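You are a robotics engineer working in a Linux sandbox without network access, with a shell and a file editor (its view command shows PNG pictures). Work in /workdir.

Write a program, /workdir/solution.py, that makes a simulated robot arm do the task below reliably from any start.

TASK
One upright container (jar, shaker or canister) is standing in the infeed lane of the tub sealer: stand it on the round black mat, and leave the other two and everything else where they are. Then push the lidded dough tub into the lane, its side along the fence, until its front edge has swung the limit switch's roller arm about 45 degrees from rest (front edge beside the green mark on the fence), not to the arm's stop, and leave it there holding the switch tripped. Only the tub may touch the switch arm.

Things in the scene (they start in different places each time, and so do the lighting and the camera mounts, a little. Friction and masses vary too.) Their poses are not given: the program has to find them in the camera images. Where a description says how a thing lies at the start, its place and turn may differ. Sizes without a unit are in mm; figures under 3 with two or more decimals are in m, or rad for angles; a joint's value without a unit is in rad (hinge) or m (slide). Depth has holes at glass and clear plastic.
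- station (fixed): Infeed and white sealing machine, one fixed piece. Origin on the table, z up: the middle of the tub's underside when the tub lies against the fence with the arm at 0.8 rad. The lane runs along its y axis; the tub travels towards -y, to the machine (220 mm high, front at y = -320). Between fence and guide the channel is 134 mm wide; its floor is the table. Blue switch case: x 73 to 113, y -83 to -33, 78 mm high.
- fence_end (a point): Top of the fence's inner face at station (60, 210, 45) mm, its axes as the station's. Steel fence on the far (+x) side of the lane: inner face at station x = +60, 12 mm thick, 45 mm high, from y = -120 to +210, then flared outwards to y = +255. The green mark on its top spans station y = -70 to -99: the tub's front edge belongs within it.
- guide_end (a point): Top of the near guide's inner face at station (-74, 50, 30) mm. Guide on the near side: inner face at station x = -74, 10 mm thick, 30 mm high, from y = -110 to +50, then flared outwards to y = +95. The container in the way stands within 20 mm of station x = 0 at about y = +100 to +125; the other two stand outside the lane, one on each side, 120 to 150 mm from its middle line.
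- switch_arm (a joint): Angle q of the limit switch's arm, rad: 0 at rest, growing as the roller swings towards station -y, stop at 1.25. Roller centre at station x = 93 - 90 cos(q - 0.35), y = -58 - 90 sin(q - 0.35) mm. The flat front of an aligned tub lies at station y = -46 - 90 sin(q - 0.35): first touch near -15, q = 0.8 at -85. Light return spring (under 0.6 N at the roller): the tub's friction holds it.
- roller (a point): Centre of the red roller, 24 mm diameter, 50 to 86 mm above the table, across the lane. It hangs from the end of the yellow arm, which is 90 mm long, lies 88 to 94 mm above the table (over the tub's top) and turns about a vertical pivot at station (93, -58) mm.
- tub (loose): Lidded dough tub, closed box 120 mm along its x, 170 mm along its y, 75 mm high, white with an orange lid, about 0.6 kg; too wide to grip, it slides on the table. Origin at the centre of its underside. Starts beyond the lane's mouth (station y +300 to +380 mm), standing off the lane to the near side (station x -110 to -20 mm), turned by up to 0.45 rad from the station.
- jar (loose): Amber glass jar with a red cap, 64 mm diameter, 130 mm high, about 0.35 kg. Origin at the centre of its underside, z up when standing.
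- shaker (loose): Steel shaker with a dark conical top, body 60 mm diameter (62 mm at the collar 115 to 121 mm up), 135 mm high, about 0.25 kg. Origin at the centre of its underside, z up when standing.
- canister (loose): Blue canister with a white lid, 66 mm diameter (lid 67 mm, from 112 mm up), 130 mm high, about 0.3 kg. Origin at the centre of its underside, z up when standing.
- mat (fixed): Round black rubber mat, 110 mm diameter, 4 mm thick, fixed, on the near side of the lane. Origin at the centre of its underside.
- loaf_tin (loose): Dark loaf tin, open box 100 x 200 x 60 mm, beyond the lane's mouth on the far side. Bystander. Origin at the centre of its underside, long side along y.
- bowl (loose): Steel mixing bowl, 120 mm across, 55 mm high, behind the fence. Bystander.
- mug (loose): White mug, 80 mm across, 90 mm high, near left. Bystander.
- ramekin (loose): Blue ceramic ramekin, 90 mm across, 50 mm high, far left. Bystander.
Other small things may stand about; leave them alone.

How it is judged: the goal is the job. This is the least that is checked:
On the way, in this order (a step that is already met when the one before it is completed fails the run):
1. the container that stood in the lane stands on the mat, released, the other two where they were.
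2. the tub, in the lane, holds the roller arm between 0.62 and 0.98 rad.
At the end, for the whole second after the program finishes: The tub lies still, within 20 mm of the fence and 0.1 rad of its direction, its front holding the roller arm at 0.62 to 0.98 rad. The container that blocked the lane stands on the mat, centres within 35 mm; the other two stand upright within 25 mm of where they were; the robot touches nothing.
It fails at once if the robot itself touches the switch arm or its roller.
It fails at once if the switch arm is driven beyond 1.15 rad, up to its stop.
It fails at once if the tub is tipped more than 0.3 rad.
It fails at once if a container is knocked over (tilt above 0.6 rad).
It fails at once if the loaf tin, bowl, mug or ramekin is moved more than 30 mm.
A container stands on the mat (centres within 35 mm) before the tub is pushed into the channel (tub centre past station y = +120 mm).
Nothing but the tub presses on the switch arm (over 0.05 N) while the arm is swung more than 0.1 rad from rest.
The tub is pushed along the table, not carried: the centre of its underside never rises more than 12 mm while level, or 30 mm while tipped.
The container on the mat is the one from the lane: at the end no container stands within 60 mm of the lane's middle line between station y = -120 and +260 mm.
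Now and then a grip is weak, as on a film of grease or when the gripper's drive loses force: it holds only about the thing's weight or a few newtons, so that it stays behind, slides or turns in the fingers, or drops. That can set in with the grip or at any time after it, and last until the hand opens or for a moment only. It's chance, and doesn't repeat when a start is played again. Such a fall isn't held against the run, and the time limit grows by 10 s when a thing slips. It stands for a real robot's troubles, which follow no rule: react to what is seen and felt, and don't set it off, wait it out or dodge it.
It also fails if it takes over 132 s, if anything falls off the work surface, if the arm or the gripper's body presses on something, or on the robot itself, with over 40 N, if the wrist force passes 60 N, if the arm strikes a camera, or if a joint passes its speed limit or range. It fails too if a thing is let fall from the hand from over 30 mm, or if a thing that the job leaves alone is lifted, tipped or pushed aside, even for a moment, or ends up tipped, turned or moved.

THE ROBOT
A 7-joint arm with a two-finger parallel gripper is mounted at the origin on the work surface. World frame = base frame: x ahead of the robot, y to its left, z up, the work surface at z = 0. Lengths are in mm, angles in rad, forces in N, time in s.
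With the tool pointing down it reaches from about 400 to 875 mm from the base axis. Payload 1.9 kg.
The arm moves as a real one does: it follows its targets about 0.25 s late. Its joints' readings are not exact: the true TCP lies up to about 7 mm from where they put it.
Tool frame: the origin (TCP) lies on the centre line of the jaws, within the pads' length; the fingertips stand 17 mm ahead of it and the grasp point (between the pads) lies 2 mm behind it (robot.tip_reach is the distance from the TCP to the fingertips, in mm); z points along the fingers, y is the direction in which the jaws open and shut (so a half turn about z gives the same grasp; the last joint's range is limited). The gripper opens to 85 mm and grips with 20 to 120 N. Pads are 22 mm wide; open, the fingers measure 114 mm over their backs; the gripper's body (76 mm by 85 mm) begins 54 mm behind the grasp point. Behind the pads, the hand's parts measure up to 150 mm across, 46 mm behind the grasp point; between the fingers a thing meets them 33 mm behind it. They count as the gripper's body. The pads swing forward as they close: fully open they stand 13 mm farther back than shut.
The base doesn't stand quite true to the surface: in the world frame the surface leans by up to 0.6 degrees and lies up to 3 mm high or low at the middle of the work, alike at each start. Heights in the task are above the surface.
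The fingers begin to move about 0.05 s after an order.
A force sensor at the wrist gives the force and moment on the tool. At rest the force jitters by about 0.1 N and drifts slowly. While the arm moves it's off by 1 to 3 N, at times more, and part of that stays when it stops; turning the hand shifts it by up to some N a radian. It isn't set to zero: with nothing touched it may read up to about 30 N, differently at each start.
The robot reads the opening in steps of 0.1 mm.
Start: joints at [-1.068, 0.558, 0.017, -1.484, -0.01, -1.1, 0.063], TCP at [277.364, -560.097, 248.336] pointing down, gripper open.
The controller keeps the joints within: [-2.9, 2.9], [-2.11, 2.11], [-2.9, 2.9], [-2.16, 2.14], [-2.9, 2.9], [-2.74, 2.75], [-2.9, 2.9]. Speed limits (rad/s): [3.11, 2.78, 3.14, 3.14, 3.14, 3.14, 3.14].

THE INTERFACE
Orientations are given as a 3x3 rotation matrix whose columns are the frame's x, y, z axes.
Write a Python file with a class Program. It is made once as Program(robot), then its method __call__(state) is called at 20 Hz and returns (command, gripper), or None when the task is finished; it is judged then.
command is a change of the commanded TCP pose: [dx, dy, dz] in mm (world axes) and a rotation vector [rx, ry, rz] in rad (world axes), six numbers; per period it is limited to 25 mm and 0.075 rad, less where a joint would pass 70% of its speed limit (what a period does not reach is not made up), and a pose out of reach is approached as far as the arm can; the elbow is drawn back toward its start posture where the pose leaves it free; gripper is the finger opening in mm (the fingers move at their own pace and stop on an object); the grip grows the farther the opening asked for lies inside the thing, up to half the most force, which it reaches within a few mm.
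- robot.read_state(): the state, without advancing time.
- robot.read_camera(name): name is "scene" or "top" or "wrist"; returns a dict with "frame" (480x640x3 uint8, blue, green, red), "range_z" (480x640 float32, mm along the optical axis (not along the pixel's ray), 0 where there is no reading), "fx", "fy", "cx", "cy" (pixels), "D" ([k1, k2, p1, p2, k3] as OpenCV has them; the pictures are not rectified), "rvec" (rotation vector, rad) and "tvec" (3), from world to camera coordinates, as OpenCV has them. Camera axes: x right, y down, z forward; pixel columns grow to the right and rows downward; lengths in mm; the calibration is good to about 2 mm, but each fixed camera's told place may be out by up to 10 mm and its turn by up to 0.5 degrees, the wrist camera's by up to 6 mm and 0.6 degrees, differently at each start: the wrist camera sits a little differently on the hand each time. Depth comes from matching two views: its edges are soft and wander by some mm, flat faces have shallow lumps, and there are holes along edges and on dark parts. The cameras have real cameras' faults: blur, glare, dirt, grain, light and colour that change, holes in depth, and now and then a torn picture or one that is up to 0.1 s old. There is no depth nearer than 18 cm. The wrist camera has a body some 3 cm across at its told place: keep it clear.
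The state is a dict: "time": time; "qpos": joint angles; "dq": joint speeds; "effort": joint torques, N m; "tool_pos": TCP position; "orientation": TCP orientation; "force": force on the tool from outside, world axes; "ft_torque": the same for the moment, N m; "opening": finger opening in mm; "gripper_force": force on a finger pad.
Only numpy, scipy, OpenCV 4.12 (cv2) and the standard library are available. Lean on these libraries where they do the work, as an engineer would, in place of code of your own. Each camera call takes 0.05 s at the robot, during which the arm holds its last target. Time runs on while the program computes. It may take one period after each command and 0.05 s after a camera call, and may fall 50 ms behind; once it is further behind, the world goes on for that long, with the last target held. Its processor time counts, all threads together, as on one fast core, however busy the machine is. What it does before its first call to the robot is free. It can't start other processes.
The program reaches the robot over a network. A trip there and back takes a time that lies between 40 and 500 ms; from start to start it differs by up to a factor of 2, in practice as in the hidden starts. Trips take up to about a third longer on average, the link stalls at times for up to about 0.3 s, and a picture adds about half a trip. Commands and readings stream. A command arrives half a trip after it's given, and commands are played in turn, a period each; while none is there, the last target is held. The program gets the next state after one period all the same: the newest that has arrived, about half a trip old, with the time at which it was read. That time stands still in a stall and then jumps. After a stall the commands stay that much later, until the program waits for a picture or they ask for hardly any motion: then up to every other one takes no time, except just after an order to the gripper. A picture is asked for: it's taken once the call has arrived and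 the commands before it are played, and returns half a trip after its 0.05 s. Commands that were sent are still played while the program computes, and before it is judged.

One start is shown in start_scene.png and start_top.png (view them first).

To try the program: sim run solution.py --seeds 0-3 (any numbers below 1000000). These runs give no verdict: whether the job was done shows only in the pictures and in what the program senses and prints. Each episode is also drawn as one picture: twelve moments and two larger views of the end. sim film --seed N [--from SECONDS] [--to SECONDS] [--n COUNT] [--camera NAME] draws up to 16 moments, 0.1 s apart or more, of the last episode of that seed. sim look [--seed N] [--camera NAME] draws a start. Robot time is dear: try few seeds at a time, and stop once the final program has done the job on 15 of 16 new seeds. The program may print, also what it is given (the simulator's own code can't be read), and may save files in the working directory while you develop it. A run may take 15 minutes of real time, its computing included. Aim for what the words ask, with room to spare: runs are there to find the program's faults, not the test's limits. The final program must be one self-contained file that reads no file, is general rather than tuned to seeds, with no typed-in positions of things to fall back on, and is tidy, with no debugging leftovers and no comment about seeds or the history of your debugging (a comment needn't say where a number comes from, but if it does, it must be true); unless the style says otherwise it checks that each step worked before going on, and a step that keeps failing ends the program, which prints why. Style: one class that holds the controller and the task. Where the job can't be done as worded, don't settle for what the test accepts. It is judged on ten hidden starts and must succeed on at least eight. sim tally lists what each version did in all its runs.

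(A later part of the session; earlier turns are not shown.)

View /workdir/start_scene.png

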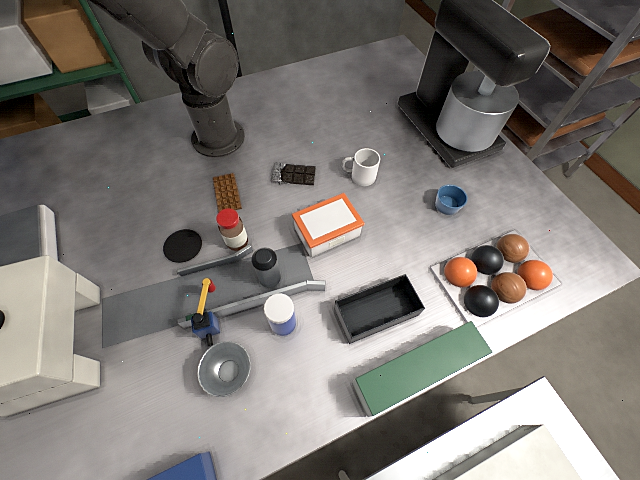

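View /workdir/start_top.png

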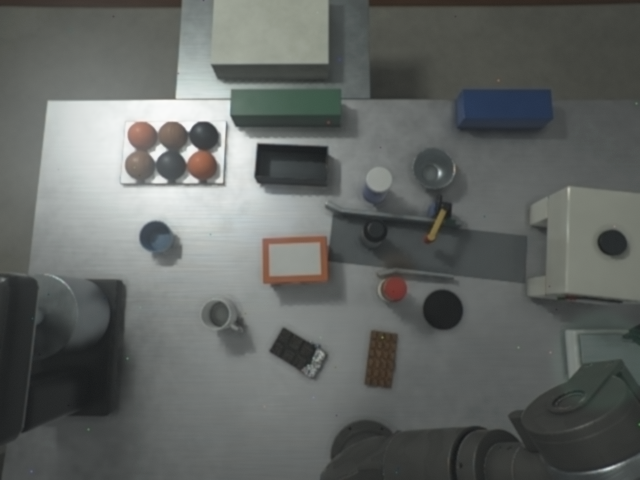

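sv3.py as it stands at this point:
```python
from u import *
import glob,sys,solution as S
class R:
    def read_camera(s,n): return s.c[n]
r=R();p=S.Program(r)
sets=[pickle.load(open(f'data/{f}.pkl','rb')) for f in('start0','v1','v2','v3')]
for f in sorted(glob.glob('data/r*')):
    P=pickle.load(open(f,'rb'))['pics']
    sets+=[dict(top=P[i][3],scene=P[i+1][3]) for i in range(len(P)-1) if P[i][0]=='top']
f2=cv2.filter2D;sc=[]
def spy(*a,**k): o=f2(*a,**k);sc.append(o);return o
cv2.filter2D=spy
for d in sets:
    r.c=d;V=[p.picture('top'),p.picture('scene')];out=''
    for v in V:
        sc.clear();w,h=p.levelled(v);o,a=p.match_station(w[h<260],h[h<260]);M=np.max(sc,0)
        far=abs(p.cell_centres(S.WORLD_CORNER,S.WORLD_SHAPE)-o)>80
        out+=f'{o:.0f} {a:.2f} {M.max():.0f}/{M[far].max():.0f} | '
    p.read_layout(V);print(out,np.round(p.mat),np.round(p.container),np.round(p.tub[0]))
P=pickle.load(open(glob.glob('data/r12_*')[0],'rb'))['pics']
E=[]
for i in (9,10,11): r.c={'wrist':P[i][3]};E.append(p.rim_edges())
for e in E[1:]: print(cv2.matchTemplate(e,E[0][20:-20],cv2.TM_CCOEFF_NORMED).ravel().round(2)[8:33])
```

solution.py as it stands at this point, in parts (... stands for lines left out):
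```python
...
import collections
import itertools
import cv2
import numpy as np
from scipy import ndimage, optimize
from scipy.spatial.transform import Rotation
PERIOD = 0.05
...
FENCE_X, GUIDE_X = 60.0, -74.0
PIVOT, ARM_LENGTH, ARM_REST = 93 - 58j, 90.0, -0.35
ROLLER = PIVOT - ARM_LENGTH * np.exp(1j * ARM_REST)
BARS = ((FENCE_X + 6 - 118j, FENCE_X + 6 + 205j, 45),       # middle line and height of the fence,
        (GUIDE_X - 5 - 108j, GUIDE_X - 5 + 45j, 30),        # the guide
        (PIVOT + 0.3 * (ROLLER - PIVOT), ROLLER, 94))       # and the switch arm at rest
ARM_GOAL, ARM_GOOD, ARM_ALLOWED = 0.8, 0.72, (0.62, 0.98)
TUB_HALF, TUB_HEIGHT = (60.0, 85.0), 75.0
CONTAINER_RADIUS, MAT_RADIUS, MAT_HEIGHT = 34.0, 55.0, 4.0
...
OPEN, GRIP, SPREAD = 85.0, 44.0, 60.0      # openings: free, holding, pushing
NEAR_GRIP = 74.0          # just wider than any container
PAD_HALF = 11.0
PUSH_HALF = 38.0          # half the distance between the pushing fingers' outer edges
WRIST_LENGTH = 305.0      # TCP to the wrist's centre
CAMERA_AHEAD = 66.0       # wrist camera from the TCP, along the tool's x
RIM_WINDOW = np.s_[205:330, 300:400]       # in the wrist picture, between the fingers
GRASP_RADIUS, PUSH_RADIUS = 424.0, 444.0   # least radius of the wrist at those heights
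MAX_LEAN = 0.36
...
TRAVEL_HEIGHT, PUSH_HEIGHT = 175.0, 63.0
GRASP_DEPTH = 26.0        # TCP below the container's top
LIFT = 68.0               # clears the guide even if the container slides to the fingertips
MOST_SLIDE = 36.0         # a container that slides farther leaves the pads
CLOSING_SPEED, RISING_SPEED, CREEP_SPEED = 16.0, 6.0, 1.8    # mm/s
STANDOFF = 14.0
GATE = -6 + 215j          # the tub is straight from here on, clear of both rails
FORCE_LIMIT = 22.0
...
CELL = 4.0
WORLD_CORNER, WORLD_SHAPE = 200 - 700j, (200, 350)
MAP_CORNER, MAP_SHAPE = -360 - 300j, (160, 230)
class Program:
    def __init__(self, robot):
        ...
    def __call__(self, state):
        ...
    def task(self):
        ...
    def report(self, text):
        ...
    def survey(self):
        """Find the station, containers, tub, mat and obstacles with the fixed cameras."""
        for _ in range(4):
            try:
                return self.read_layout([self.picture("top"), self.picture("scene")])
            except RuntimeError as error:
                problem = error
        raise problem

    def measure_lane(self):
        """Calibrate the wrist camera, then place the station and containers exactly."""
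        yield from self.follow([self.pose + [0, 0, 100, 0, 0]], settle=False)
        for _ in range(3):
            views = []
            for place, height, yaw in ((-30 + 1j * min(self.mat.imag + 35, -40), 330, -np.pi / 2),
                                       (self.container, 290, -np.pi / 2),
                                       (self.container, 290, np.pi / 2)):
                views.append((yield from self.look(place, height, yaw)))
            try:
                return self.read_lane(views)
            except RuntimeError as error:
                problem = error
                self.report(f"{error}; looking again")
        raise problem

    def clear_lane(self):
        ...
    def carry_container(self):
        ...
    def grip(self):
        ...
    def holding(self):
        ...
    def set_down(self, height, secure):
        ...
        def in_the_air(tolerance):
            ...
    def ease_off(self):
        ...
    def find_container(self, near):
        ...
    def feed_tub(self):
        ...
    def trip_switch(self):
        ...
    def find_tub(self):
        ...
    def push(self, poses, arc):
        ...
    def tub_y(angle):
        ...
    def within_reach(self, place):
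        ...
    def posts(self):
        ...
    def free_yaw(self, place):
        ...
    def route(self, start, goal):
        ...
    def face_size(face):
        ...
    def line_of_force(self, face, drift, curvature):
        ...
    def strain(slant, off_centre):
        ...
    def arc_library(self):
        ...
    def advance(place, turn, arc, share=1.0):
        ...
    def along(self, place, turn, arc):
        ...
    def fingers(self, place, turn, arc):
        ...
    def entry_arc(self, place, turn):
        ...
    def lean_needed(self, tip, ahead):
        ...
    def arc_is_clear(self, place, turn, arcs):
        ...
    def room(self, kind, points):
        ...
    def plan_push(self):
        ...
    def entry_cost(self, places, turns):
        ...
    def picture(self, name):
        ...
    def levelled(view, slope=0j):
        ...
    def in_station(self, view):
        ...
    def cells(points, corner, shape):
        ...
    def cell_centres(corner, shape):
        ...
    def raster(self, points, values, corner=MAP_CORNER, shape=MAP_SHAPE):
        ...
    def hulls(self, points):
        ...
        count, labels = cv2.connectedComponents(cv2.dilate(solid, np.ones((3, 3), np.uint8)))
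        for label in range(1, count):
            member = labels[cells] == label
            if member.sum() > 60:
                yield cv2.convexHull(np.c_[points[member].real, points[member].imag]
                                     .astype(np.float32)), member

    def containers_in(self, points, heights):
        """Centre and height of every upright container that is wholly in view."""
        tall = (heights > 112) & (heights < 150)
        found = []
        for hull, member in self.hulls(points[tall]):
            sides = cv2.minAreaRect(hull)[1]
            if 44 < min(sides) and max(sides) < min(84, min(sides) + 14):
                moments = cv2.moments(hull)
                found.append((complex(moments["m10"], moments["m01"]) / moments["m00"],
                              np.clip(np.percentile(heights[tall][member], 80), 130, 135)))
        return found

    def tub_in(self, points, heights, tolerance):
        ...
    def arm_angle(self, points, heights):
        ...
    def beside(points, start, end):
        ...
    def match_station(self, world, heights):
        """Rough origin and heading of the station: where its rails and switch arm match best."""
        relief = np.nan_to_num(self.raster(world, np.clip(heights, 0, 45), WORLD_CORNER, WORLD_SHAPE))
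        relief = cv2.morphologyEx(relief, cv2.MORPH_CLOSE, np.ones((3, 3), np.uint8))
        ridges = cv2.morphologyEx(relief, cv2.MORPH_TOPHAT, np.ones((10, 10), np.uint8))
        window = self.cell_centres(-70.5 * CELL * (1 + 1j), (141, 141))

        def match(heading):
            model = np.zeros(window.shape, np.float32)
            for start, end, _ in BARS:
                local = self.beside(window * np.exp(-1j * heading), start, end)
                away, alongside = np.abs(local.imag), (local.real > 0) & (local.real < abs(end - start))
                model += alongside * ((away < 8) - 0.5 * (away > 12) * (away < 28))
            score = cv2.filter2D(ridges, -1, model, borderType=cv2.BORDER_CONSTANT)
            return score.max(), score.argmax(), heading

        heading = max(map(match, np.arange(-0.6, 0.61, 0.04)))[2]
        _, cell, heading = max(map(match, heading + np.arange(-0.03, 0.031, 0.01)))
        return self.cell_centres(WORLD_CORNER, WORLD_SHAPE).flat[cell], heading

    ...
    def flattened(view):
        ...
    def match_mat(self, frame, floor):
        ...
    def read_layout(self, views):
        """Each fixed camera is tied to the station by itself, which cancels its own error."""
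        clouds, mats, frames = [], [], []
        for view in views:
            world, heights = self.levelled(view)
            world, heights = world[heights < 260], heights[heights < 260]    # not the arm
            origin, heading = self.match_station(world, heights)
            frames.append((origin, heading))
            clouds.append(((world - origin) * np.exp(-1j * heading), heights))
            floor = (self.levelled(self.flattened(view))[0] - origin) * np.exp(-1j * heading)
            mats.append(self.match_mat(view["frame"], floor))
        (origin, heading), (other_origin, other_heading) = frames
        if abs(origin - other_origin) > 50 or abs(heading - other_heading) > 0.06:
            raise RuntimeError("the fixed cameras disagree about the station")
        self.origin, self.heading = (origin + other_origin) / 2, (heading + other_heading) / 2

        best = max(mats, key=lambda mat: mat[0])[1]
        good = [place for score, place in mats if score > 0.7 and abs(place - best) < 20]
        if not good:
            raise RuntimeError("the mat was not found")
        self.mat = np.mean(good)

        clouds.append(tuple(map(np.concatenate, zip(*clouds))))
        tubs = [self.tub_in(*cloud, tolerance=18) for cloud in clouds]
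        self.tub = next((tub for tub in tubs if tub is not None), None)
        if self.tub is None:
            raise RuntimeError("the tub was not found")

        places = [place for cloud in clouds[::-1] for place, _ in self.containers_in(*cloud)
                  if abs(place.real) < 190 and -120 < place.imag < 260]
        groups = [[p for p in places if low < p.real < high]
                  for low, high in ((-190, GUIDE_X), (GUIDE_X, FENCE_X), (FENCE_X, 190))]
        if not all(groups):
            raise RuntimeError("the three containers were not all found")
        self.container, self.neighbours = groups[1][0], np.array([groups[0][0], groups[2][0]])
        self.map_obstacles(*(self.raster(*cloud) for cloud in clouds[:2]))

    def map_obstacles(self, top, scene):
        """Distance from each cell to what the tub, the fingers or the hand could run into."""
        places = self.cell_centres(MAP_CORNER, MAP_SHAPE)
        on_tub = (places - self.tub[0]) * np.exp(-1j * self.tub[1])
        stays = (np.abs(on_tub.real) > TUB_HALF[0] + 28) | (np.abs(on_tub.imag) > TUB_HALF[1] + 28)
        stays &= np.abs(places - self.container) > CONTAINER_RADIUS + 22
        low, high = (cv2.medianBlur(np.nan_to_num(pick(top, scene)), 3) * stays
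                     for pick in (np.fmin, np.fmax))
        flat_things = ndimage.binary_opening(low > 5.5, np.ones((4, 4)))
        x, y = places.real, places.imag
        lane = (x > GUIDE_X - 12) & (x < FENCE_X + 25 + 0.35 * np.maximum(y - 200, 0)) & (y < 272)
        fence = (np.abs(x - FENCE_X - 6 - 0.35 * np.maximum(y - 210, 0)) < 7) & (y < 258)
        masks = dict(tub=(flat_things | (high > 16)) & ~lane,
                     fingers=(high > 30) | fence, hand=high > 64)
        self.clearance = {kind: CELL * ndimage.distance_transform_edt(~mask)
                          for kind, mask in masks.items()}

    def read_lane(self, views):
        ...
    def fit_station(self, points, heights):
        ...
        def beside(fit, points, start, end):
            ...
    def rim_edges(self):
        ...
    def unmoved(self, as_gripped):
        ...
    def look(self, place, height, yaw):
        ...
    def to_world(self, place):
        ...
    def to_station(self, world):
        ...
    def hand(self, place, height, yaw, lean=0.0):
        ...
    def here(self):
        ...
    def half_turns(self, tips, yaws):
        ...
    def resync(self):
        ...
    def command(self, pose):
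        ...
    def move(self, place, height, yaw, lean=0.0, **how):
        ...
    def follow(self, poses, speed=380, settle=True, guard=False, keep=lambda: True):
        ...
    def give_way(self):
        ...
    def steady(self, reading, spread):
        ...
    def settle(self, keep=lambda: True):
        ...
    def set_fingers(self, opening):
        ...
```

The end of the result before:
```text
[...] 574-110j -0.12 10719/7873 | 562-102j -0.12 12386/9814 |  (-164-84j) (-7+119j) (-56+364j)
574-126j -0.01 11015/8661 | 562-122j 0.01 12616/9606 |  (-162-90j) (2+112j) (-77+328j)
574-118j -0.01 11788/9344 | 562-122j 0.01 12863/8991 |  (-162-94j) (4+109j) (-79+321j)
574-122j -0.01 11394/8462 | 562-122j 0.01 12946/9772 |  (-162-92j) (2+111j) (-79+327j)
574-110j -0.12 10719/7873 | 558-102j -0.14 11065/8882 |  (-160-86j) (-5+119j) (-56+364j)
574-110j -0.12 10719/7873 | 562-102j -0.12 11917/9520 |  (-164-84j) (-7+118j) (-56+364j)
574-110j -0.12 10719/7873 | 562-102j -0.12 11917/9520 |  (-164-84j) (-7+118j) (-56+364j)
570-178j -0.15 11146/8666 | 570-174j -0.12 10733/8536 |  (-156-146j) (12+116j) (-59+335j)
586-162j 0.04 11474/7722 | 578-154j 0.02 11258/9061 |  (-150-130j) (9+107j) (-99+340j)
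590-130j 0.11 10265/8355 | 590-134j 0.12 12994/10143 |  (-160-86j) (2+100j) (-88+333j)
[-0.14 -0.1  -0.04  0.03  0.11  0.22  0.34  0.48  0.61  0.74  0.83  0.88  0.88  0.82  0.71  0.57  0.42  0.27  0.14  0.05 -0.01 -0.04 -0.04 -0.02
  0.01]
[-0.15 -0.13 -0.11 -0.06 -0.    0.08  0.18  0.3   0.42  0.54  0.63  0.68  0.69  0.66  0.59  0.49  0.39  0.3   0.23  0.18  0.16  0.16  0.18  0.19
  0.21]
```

```bash
cd /workdir; python3 - <<'E'
s=open('solution.py').read()
def rep(a,b):
    global s
    assert a in s,a
    s=s.replace(a,b)
rep('''        relief = cv2.morphologyEx(relief, cv2.MORPH_CLOSE, np.ones((3, 3), np.uint8))
        ridges = cv2.morphologyEx(relief, cv2.MORPH_TOPHAT, np.ones((10, 10), np.uint8))
''','''        filled = cv2.morphologyEx(relief, cv2.MORPH_CLOSE, np.ones((3, 3), np.uint8))
        # Thin ridges count twice, so that the edge of a long box can't pass for the fence.
        relief += cv2.morphologyEx(filled, cv2.MORPH_TOPHAT, np.ones((10, 10), np.uint8))
''')
rep('''            model = np.zeros(window.shape, np.float32)
''','''            places = window * np.exp(-1j * heading)
            case = (np.abs(places.real - PIVOT.real) < 20) & (np.abs(places.imag - PIVOT.imag) < 25)
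            model = case.astype(np.float32)
''')
rep("self.beside(window * np.exp(-1j * heading), start, end)","self.beside(places, start, end)")
rep("filter2D(ridges","filter2D(relief");rep("its rails and switch arm match","its rails and switch match")
open('solution.py','w').write(s)
E
sed -i 's/far=abs(p.cell_centres(S.WORLD_CORNER,S.WORLD_SHAPE)-o)>80/far=abs(p.cell_centres(S.WORLD_CORNER,S.WORLD_SHAPE)-o)>200/' sv3.py; python3 sv3.py | head -15; awk 'length>105{print FILENAME": "FNR}' solution.py
```

```text
590-130j 0.12 26083/18212 | 594-138j 0.13 30029/17864 |  (-162-82j) (1+103j) (-85+334j)
574-106j -0.12 26608/14923 | 562-98j -0.13 29912/13594 |  (-162-90j) (-7+114j) (-55+360j)
570-178j -0.14 26248/15435 | 570-174j -0.13 28459/14217 |  (-156-146j) (12+116j) (-55+335j)
586-158j 0.03 30673/13207 | 578-154j 0.02 28738/14388 |  (-150-132j) (8+105j) (-103+335j)
574-106j -0.12 26608/14923 | 562-98j -0.13 29912/13594 |  (-162-90j) (-7+114j) (-55+360j)
574-106j -0.12 26608/14923 | 562-102j -0.13 27874/13430 |  (-162-88j) (-7+117j) (-55+360j)
574-122j -0.02 27256/17114 | 562-122j 0.01 29384/20767 |  (-162-92j) (2+111j) (-80+323j)
574-118j -0.02 29167/17275 | 562-122j 0.01 30051/19987 |  (-160-94j) (3+109j) (-82+320j)
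574-118j -0.02 27732/17493 | 562-122j 0.01 29460/19510 |  (-160-94j) (2+110j) (-82+322j)
574-106j -0.12 26608/14923 | 562-102j -0.12 26102/13948 |  (-164-86j) (-6+117j) (-55+360j)
574-106j -0.12 26608/14923 | 562-102j -0.12 29821/14382 |  (-164-86j) (-7+116j) (-55+360j)
574-106j -0.12 26608/14923 | 562-102j -0.12 29821/14382 |  (-164-86j) (-7+116j) (-55+360j)
570-178j -0.14 26248/15435 | 570-174j -0.13 29238/14931 |  (-156-144j) (12+116j) (-55+335j)
586-158j 0.03 30673/13207 | 578-154j 0.02 31833/14518 |  (-150-132j) (8+105j) (-103+335j)
590-130j 0.12 26083/18212 | 594-138j 0.13 30029/17864 |  (-162-82j) (1+103j) (-85+334j)
solution.py: 596
```

```bash
cd /workdir; python3 - <<'E'
s=open('solution.py').read()
def rep(a,b):
    global s
    assert a in s,a
    s=s.replace(a,b)
rep("def containers_in(self, points, heights):","def containers_in(self, points, heights, blur=0):")
rep("if 44 < min(sides) and max(sides) < min(84, min(sides) + 14):","if 44 - blur < min(sides) and max(sides) < min(84, min(sides) + 14) + blur:")
rep("self.containers_in(*cloud)","self.containers_in(*cloud, blur=8)")
rep('''                problem = error
        raise problem''','''                problem = error
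                self.report(f"{error}; looking again")
        raise problem''')
rep("for _ in range(4):\n            try","for _ in range(6):\n            try")
rep('''        on_tub = (places - self.tub[0]) * np.exp(-1j * self.tub[1])''','''        on_tub = (places - self.tub[0]) * np.exp(-1j * self.tub[1])''')
open('solution.py','w').write(s)
E
sed -n 596,598p solution.py; python3 sv3.py | head -15 | cut -d'|' -f3
```

```text
        grey = self.raster(floor, np.log(cv2.cvtColor(frame, cv2.COLOR_BGR2GRAY).ravel() + 8.0))
        gaps = ndimage.distance_transform_edt(np.isnan(grey), return_distances=False, return_indices=True)
        disc = np.abs(self.cell_centres(-16.5 * CELL * (1 + 1j), (33, 33))) > MAT_RADIUS
  (-162-82j) (1+103j) (-85+334j)
  (-162-90j) (-7+114j) (-55+360j)
  (-156-146j) (12+116j) (-55+335j)
  (-150-132j) (8+105j) (-103+335j)
  (-162-90j) (-7+114j) (-55+360j)
  (-162-88j) (-7+117j) (-55+360j)
  (-162-92j) (2+111j) (-80+323j)
  (-160-94j) (3+109j) (-82+320j)
  (-160-94j) (2+110j) (-82+322j)
  (-164-86j) (-6+117j) (-55+360j)
  (-164-86j) (-7+116j) (-55+360j)
  (-164-86j) (-7+116j) (-55+360j)
  (-156-144j) (12+116j) (-55+335j)
  (-150-132j) (8+105j) (-103+335j)
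  (-162-82j) (1+103j) (-85+334j)
```

```bash
cd /workdir; python3 - <<'E'
s=open('solution.py').read()
s=s.replace("np.isnan(grey), return_distances=False, return_indices=True)","np.isnan(grey), return_distances=False,\n                                              return_indices=True)")
open('solution.py','w').write(s)
E
sim run solution.py --seeds 200-205 | grep -v "tub at\|pushing the"
```

```text
seed 200: ran (66.94 s, 0.51 s of it while the program computed)
  peaks (forces smoothed over 0.04 s; joint_speed as a share of its limit): {'wrist_N': 14.06, 'joint_speed': 0.42}
  printed:
      36.2 s  container stands 3 mm from the mat's centre
      39.4 s  lining the tub up with a push of 52 mm
      65.1 s  switch arm at 0.82 rad, tub 0 mm from the fence
      65.1 s  done
seed 201: ran (69.88 s, 0.51 s of it while the program computed)
  peaks (forces smoothed over 0.04 s; joint_speed as a share of its limit): {'wrist_N': 14.97, 'joint_speed': 0.42}
  printed:
      37.5 s  container stands 3 mm from the mat's centre
      40.7 s  lining the tub up with a push of 46 mm
      67.8 s  switch arm at 0.81 rad, tub 1 mm from the fence
      67.8 s  done
seed 202: ran (68.34 s, 0.48 s of it while the program computed)
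  peaks (forces smoothed over 0.04 s; joint_speed as a share of its limit): {'wrist_N': 12.79, 'joint_speed': 0.42}
  printed:
      35.7 s  container stands 3 mm from the mat's centre
      38.8 s  lining the tub up with a push of 75 mm
      66.3 s  switch arm at 0.81 rad, tub 1 mm from the fence
      66.3 s  done
seed 203: ran (67.53 s, 0.5 s of it while the program computed)
  peaks (forces smoothed over 0.04 s; joint_speed as a share of its limit): {'wrist_N': 12.33, 'joint_speed': 0.42}
  printed:
      36.2 s  container stands 4 mm from the mat's centre
      39.3 s  lining the tub up with a push of 58 mm
      65.7 s  switch arm at 0.82 rad, tub -0 mm from the fence
      65.7 s  done
seed 204: ran (70.58 s, 0.46 s of it while the program computed)
  peaks (forces smoothed over 0.04 s; joint_speed as a share of its limit): {'wrist_N': 16.64, 'joint_speed': 0.42}
  printed:
      38.1 s  container stands 4 mm from the mat's centre
      41.3 s  lining the tub up with a push of 102 mm
      68.5 s  switch arm at 0.83 rad, tub 1 mm from the fence
      68.5 s  done
seed 205: ran (66.01 s, 0.45 s of it while the program computed)
  peaks (forces smoothed over 0.04 s; joint_speed as a share of its limit): {'wrist_N': 11.52, 'joint_speed': 0.42}
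  printed:
      35.2 s  container stands 3 mm from the mat's centre
      38.2 s  lining the tub up with a push of 66 mm
      64.1 s  switch arm at 0.82 rad, tub 1 mm from the fence
      64.1 s  done
seed 200 drawn, picture: /workdir/pics/film_29_200.png
seed 201 drawn, picture: /workdir/pics/film_29_201.png
seed 202 drawn, picture: /workdir/pics/film_29_202.png
seed 203 drawn, picture: /workdir/pics/film_29_203.png
seed 204 drawn, picture: /workdir/pics/film_29_204.png
seed 205 drawn, picture: /workdir/pics/film_29_205.png
6 run
```

```bash
cd /workdir; sim run solution.py --seeds 206-210 | grep -v "tub at\|pushing the\|drawn"
```

```text
seed 206: ran (66.06 s, 0.43 s of it while the program computed)
  peaks (forces smoothed over 0.04 s; joint_speed as a share of its limit): {'wrist_N': 13.44, 'joint_speed': 0.42}
  printed:
      36.0 s  container stands 4 mm from the mat's centre
      39.1 s  lining the tub up with a push of 28 mm
      64.2 s  switch arm at 0.81 rad, tub -0 mm from the fence
      64.2 s  done
seed 207: ran (70.65 s, 0.46 s of it while the program computed)
  peaks (forces smoothed over 0.04 s; joint_speed as a share of its limit): {'wrist_N': 14.94, 'joint_speed': 0.42}
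  printed:
      38.2 s  container stands 3 mm from the mat's centre
      41.6 s  lining the tub up with a push of 34 mm
      68.5 s  switch arm at 0.82 rad, tub 0 mm from the fence
      68.5 s  done
seed 208: ran (67.15 s, 0.47 s of it while the program computed)
  peaks (forces smoothed over 0.04 s; joint_speed as a share of its limit): {'wrist_N': 11.5, 'joint_speed': 0.42}
  printed:
      35.7 s  container stands 3 mm from the mat's centre
      38.9 s  lining the tub up with a push of 16 mm
      65.1 s  switch arm at 0.78 rad, tub 1 mm from the fence
      65.1 s  done
seed 209: ran (67.53 s, 0.53 s of it while the program computed)
  peaks (forces smoothed over 0.04 s; joint_speed as a share of its limit): {'wrist_N': 11.94, 'joint_speed': 0.42}
  printed:
      35.5 s  container stands 3 mm from the mat's centre
      38.7 s  lining the tub up with a push of 84 mm
      65.7 s  switch arm at 0.81 rad, tub 1 mm from the fence
      65.7 s  done
seed 210: ran (69.55 s, 0.49 s of it while the program computed)
  peaks (forces smoothed over 0.04 s; joint_speed as a share of its limit): {'wrist_N': 13.97, 'joint_speed': 0.42}
  printed:
      37.0 s  container stands 3 mm from the mat's centre
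      40.1 s  lining the tub up with a push of 75 mm
      67.6 s  switch arm at 0.78 rad, tub 1 mm from the fence
      67.6 s  done
5 run
```

```bash
cd /workdir; sim run solution.py --seeds 211-215 | grep -v "tub at\|pushing the\|drawn"; python3 - <<'E'
import cv2,glob,numpy as np
I=[];J=[]
for s in range(200,216):
    im=cv2.imread(glob.glob(f'pics/film_*_{s}.png')[0])
    I.append(cv2.putText(cv2.resize(im[675:,:600],(480,360)),str(s),(200,350),0,.8,(0,255,0),2))
    J.append(cv2.resize(np.hstack([im[50:210,50:280],im[500:660,950:1180]]),None,fx=1.4,fy=1.4))
cv2.imwrite('m.png',np.vstack([np.hstack(I[i:i+4]) for i in range(0,16,4)]))
J+=[J[0]*0]*2
cv2.imwrite('m2.png',np.vstack([np.hstack(J[i:i+3]) for i in range(0,18,3)]))
E
sim tally
```

View /workdir/m.png

View /workdir/m2.png

```text
seed 211: ran (69.71 s, 0.5 s of it while the program computed)
  peaks (forces smoothed over 0.04 s; joint_speed as a share of its limit): {'wrist_N': 14.15, 'joint_speed': 0.42}
  printed:
      37.2 s  container stands 3 mm from the mat's centre
      40.5 s  lining the tub up with a push of 66 mm
      67.8 s  switch arm at 0.80 rad, tub 1 mm from the fence
      67.8 s  done
seed 212: ran (69.06 s, 0.58 s of it while the program computed)
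  peaks (forces smoothed over 0.04 s; joint_speed as a share of its limit): {'wrist_N': 13.83, 'joint_speed': 0.42}
  printed:
      36.8 s  container stands 3 mm from the mat's centre
      39.9 s  lining the tub up with a push of 84 mm
      67.1 s  switch arm at 0.80 rad, tub -0 mm from the fence
      67.1 s  done
seed 213: ran (67.1 s, 0.56 s of it while the program computed)
  peaks (forces smoothed over 0.04 s; joint_speed as a share of its limit): {'wrist_N': 10.84, 'joint_speed': 0.42}
  printed:
      35.7 s  container stands 3 mm from the mat's centre
      38.9 s  lining the tub up with a push of 66 mm
      65.3 s  switch arm at 0.79 rad, tub 1 mm from the fence
      65.3 s  done
seed 214: ran (67.28 s, 0.62 s of it while the program computed)
  peaks (forces smoothed over 0.04 s; joint_speed as a share of its limit): {'wrist_N': 12.73, 'joint_speed': 0.42}
  printed:
      35.7 s  container stands 3 mm from the mat's centre
      38.6 s  lining the tub up with a push of 75 mm
      65.4 s  switch arm at 0.81 rad, tub 1 mm from the fence
      65.4 s  done
seed 215: ran (67.18 s, 0.45 s of it while the program computed)
  peaks (forces smoothed over 0.04 s; joint_speed as a share of its limit): {'wrist_N': 4.55, 'joint_speed': 0.42}
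  printed:
      36.7 s  container stands 3 mm from the mat's centre
      39.7 s  lining the tub up with a push of 52 mm
      65.3 s  switch arm at 0.82 rad, tub 0 mm from the fence
      65.3 s  done
5 run
version 1, grab.py: 1 runs, on seeds 1; peak wrist force 0 N, highest fall 0 mm, largest shift of a thing to be left alone 0 mm
version 2, grab.py: 3 runs, on seeds 2-4; peak wrist force 1 N, highest fall 0 mm, largest shift of a thing to be left alone 0 mm
version 3, dev.py: 1 runs, on seeds 2; peak wrist force 2 N, highest fall 0 mm, largest shift of a thing to be left alone 0 mm
version 4, dev.py: 1 runs, on seeds 2; peak wrist force 56 N, highest fall 0 mm, largest shift of a thing to be left alone 0 mm
version 5, dev.py: 1 runs, on seeds 2; peak wrist force 15 N, highest fall 0 mm, largest shift of a thing to be left alone 0 mm
version 6, dev.py: 2 runs, on seeds 3-4; peak wrist force 18 N, highest fall 0 mm, largest shift of a thing to be left alone 0 mm
version 7, dev.py: 1 runs, on seeds 1; peak wrist force 11 N, highest fall 0 mm, largest shift of a thing to be left alone 0 mm
version 8, dev.py: 1 runs, on seeds 2; peak wrist force 17 N, highest fall 46 mm, largest shift of a thing to be left alone 0 mm
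version 9, dev.py: 1 runs, on seeds 2; peak wrist force 16 N, highest fall 4 mm, largest shift of a thing to be left alone 0 mm
version 10, solution.py: 10 runs, on seeds 100-109; peak wrist force 34 N, highest fall 0 mm, largest shift of a thing to be left alone 0 mm
version 11, dev.py: 1 runs, on seeds 105; peak wrist force 19 N, highest fall 0 mm, largest shift of a thing to be left alone 0 mm
version 12, solution.py as it stands: 16 runs, on seeds 200-215; peak wrist force 17 N, highest fall 0 mm, largest shift of a thing to be left alone 0 mm
```

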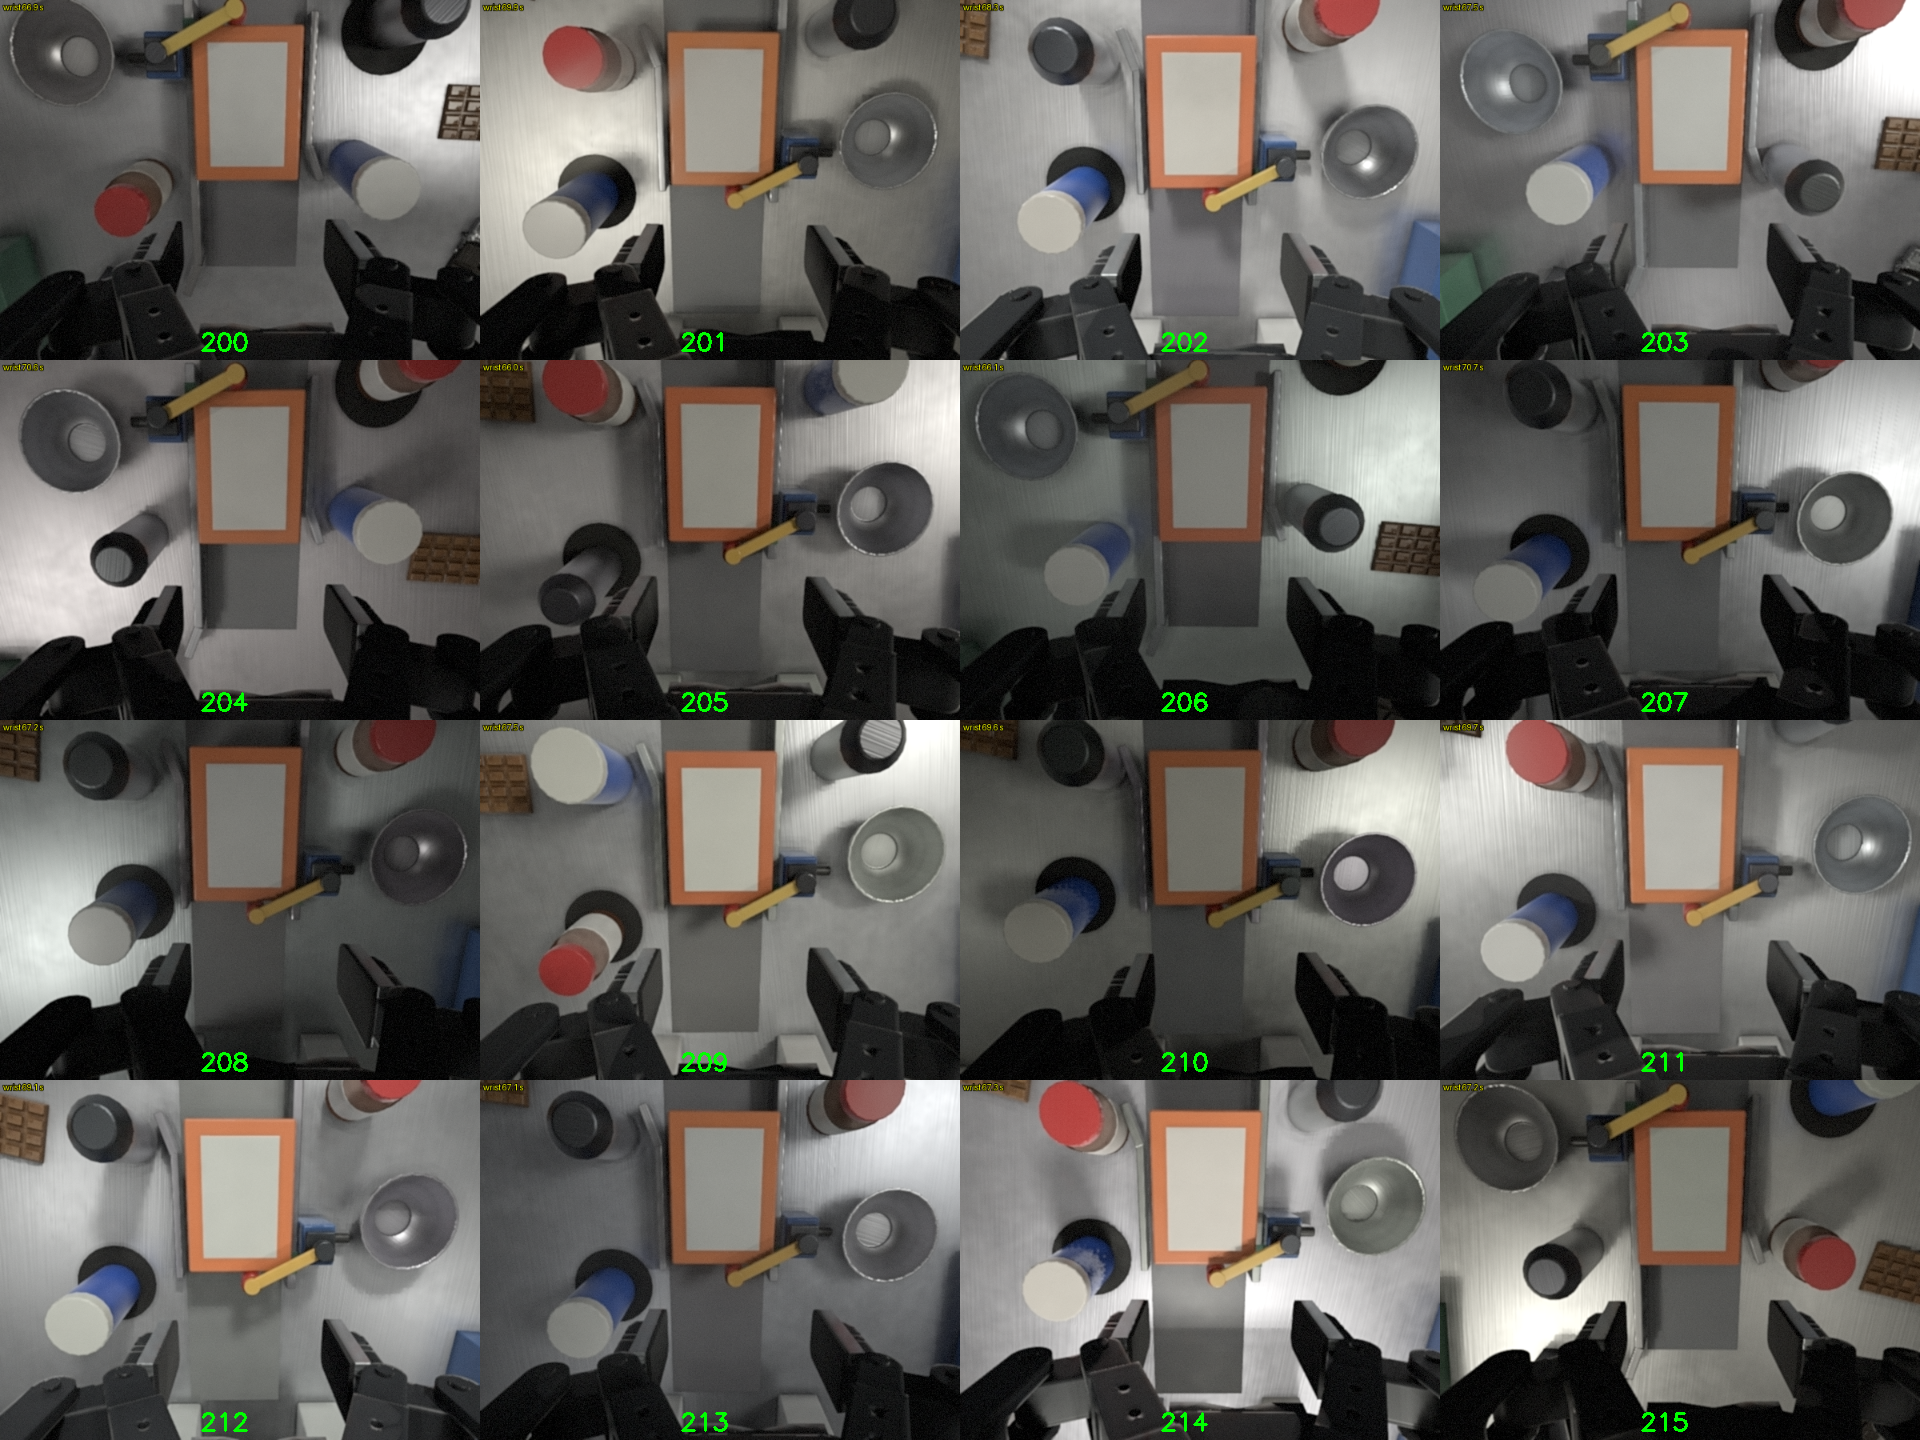

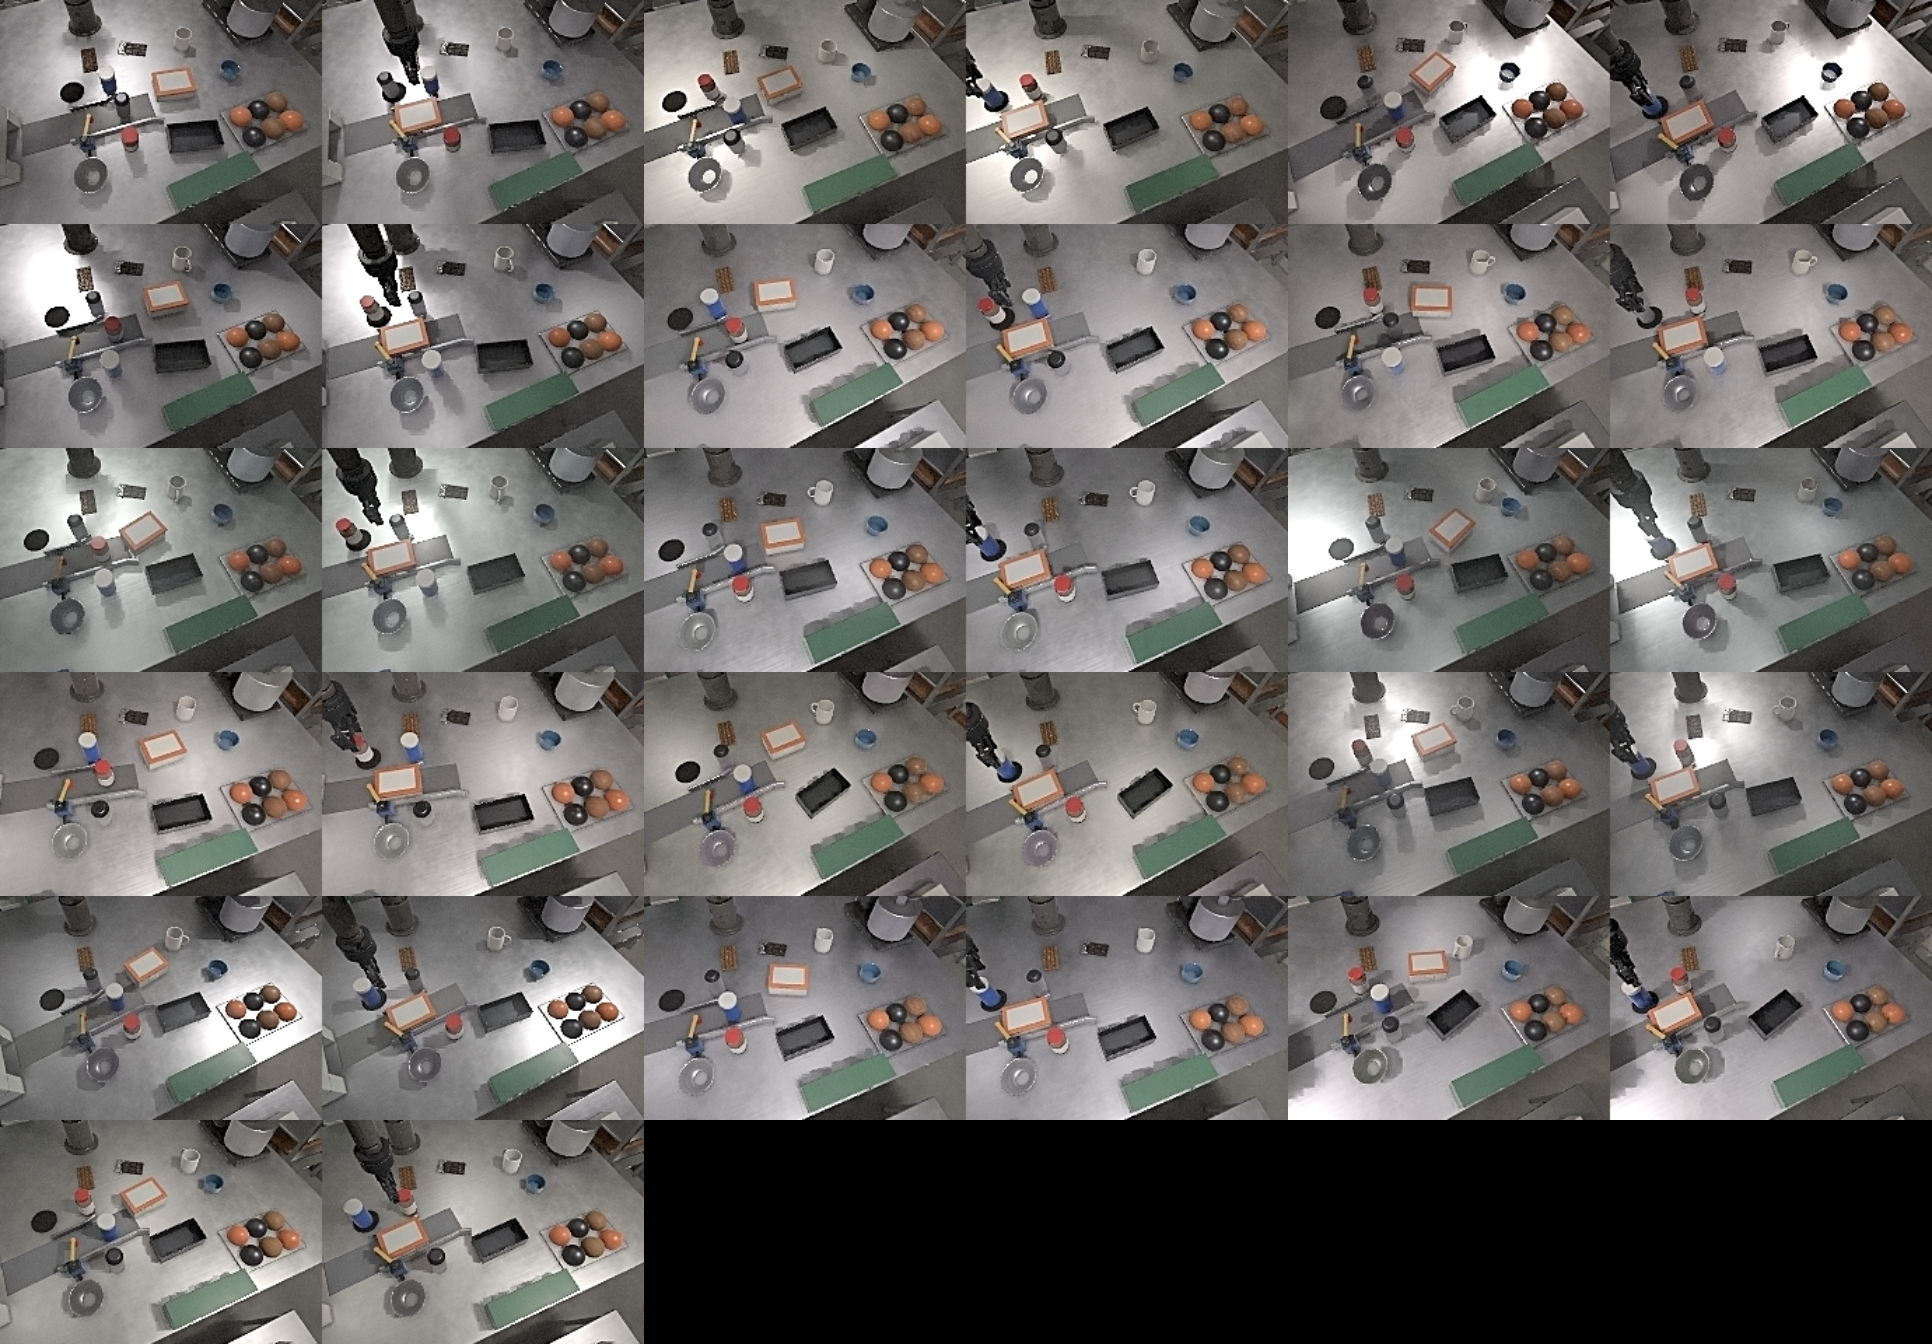

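```bash
cd /workdir; grep -n -i "dbg\|seed\|pickle\|open(\|print(" solution.py; grep -c "^class " solution.py; wc -l solution.py; mkdir -p scratch; mv dev*.py inj.py grab.py kin.py lg.py off*.py rim.py sv*.py u.py m.png m2.png data scratch/; ls
```

```text
99:        print(f"{self.state['time']:6.1f} s  {text}")
1
830 solution.py
pics
scratch
solution.py
start_scene.png
start_top.png
```

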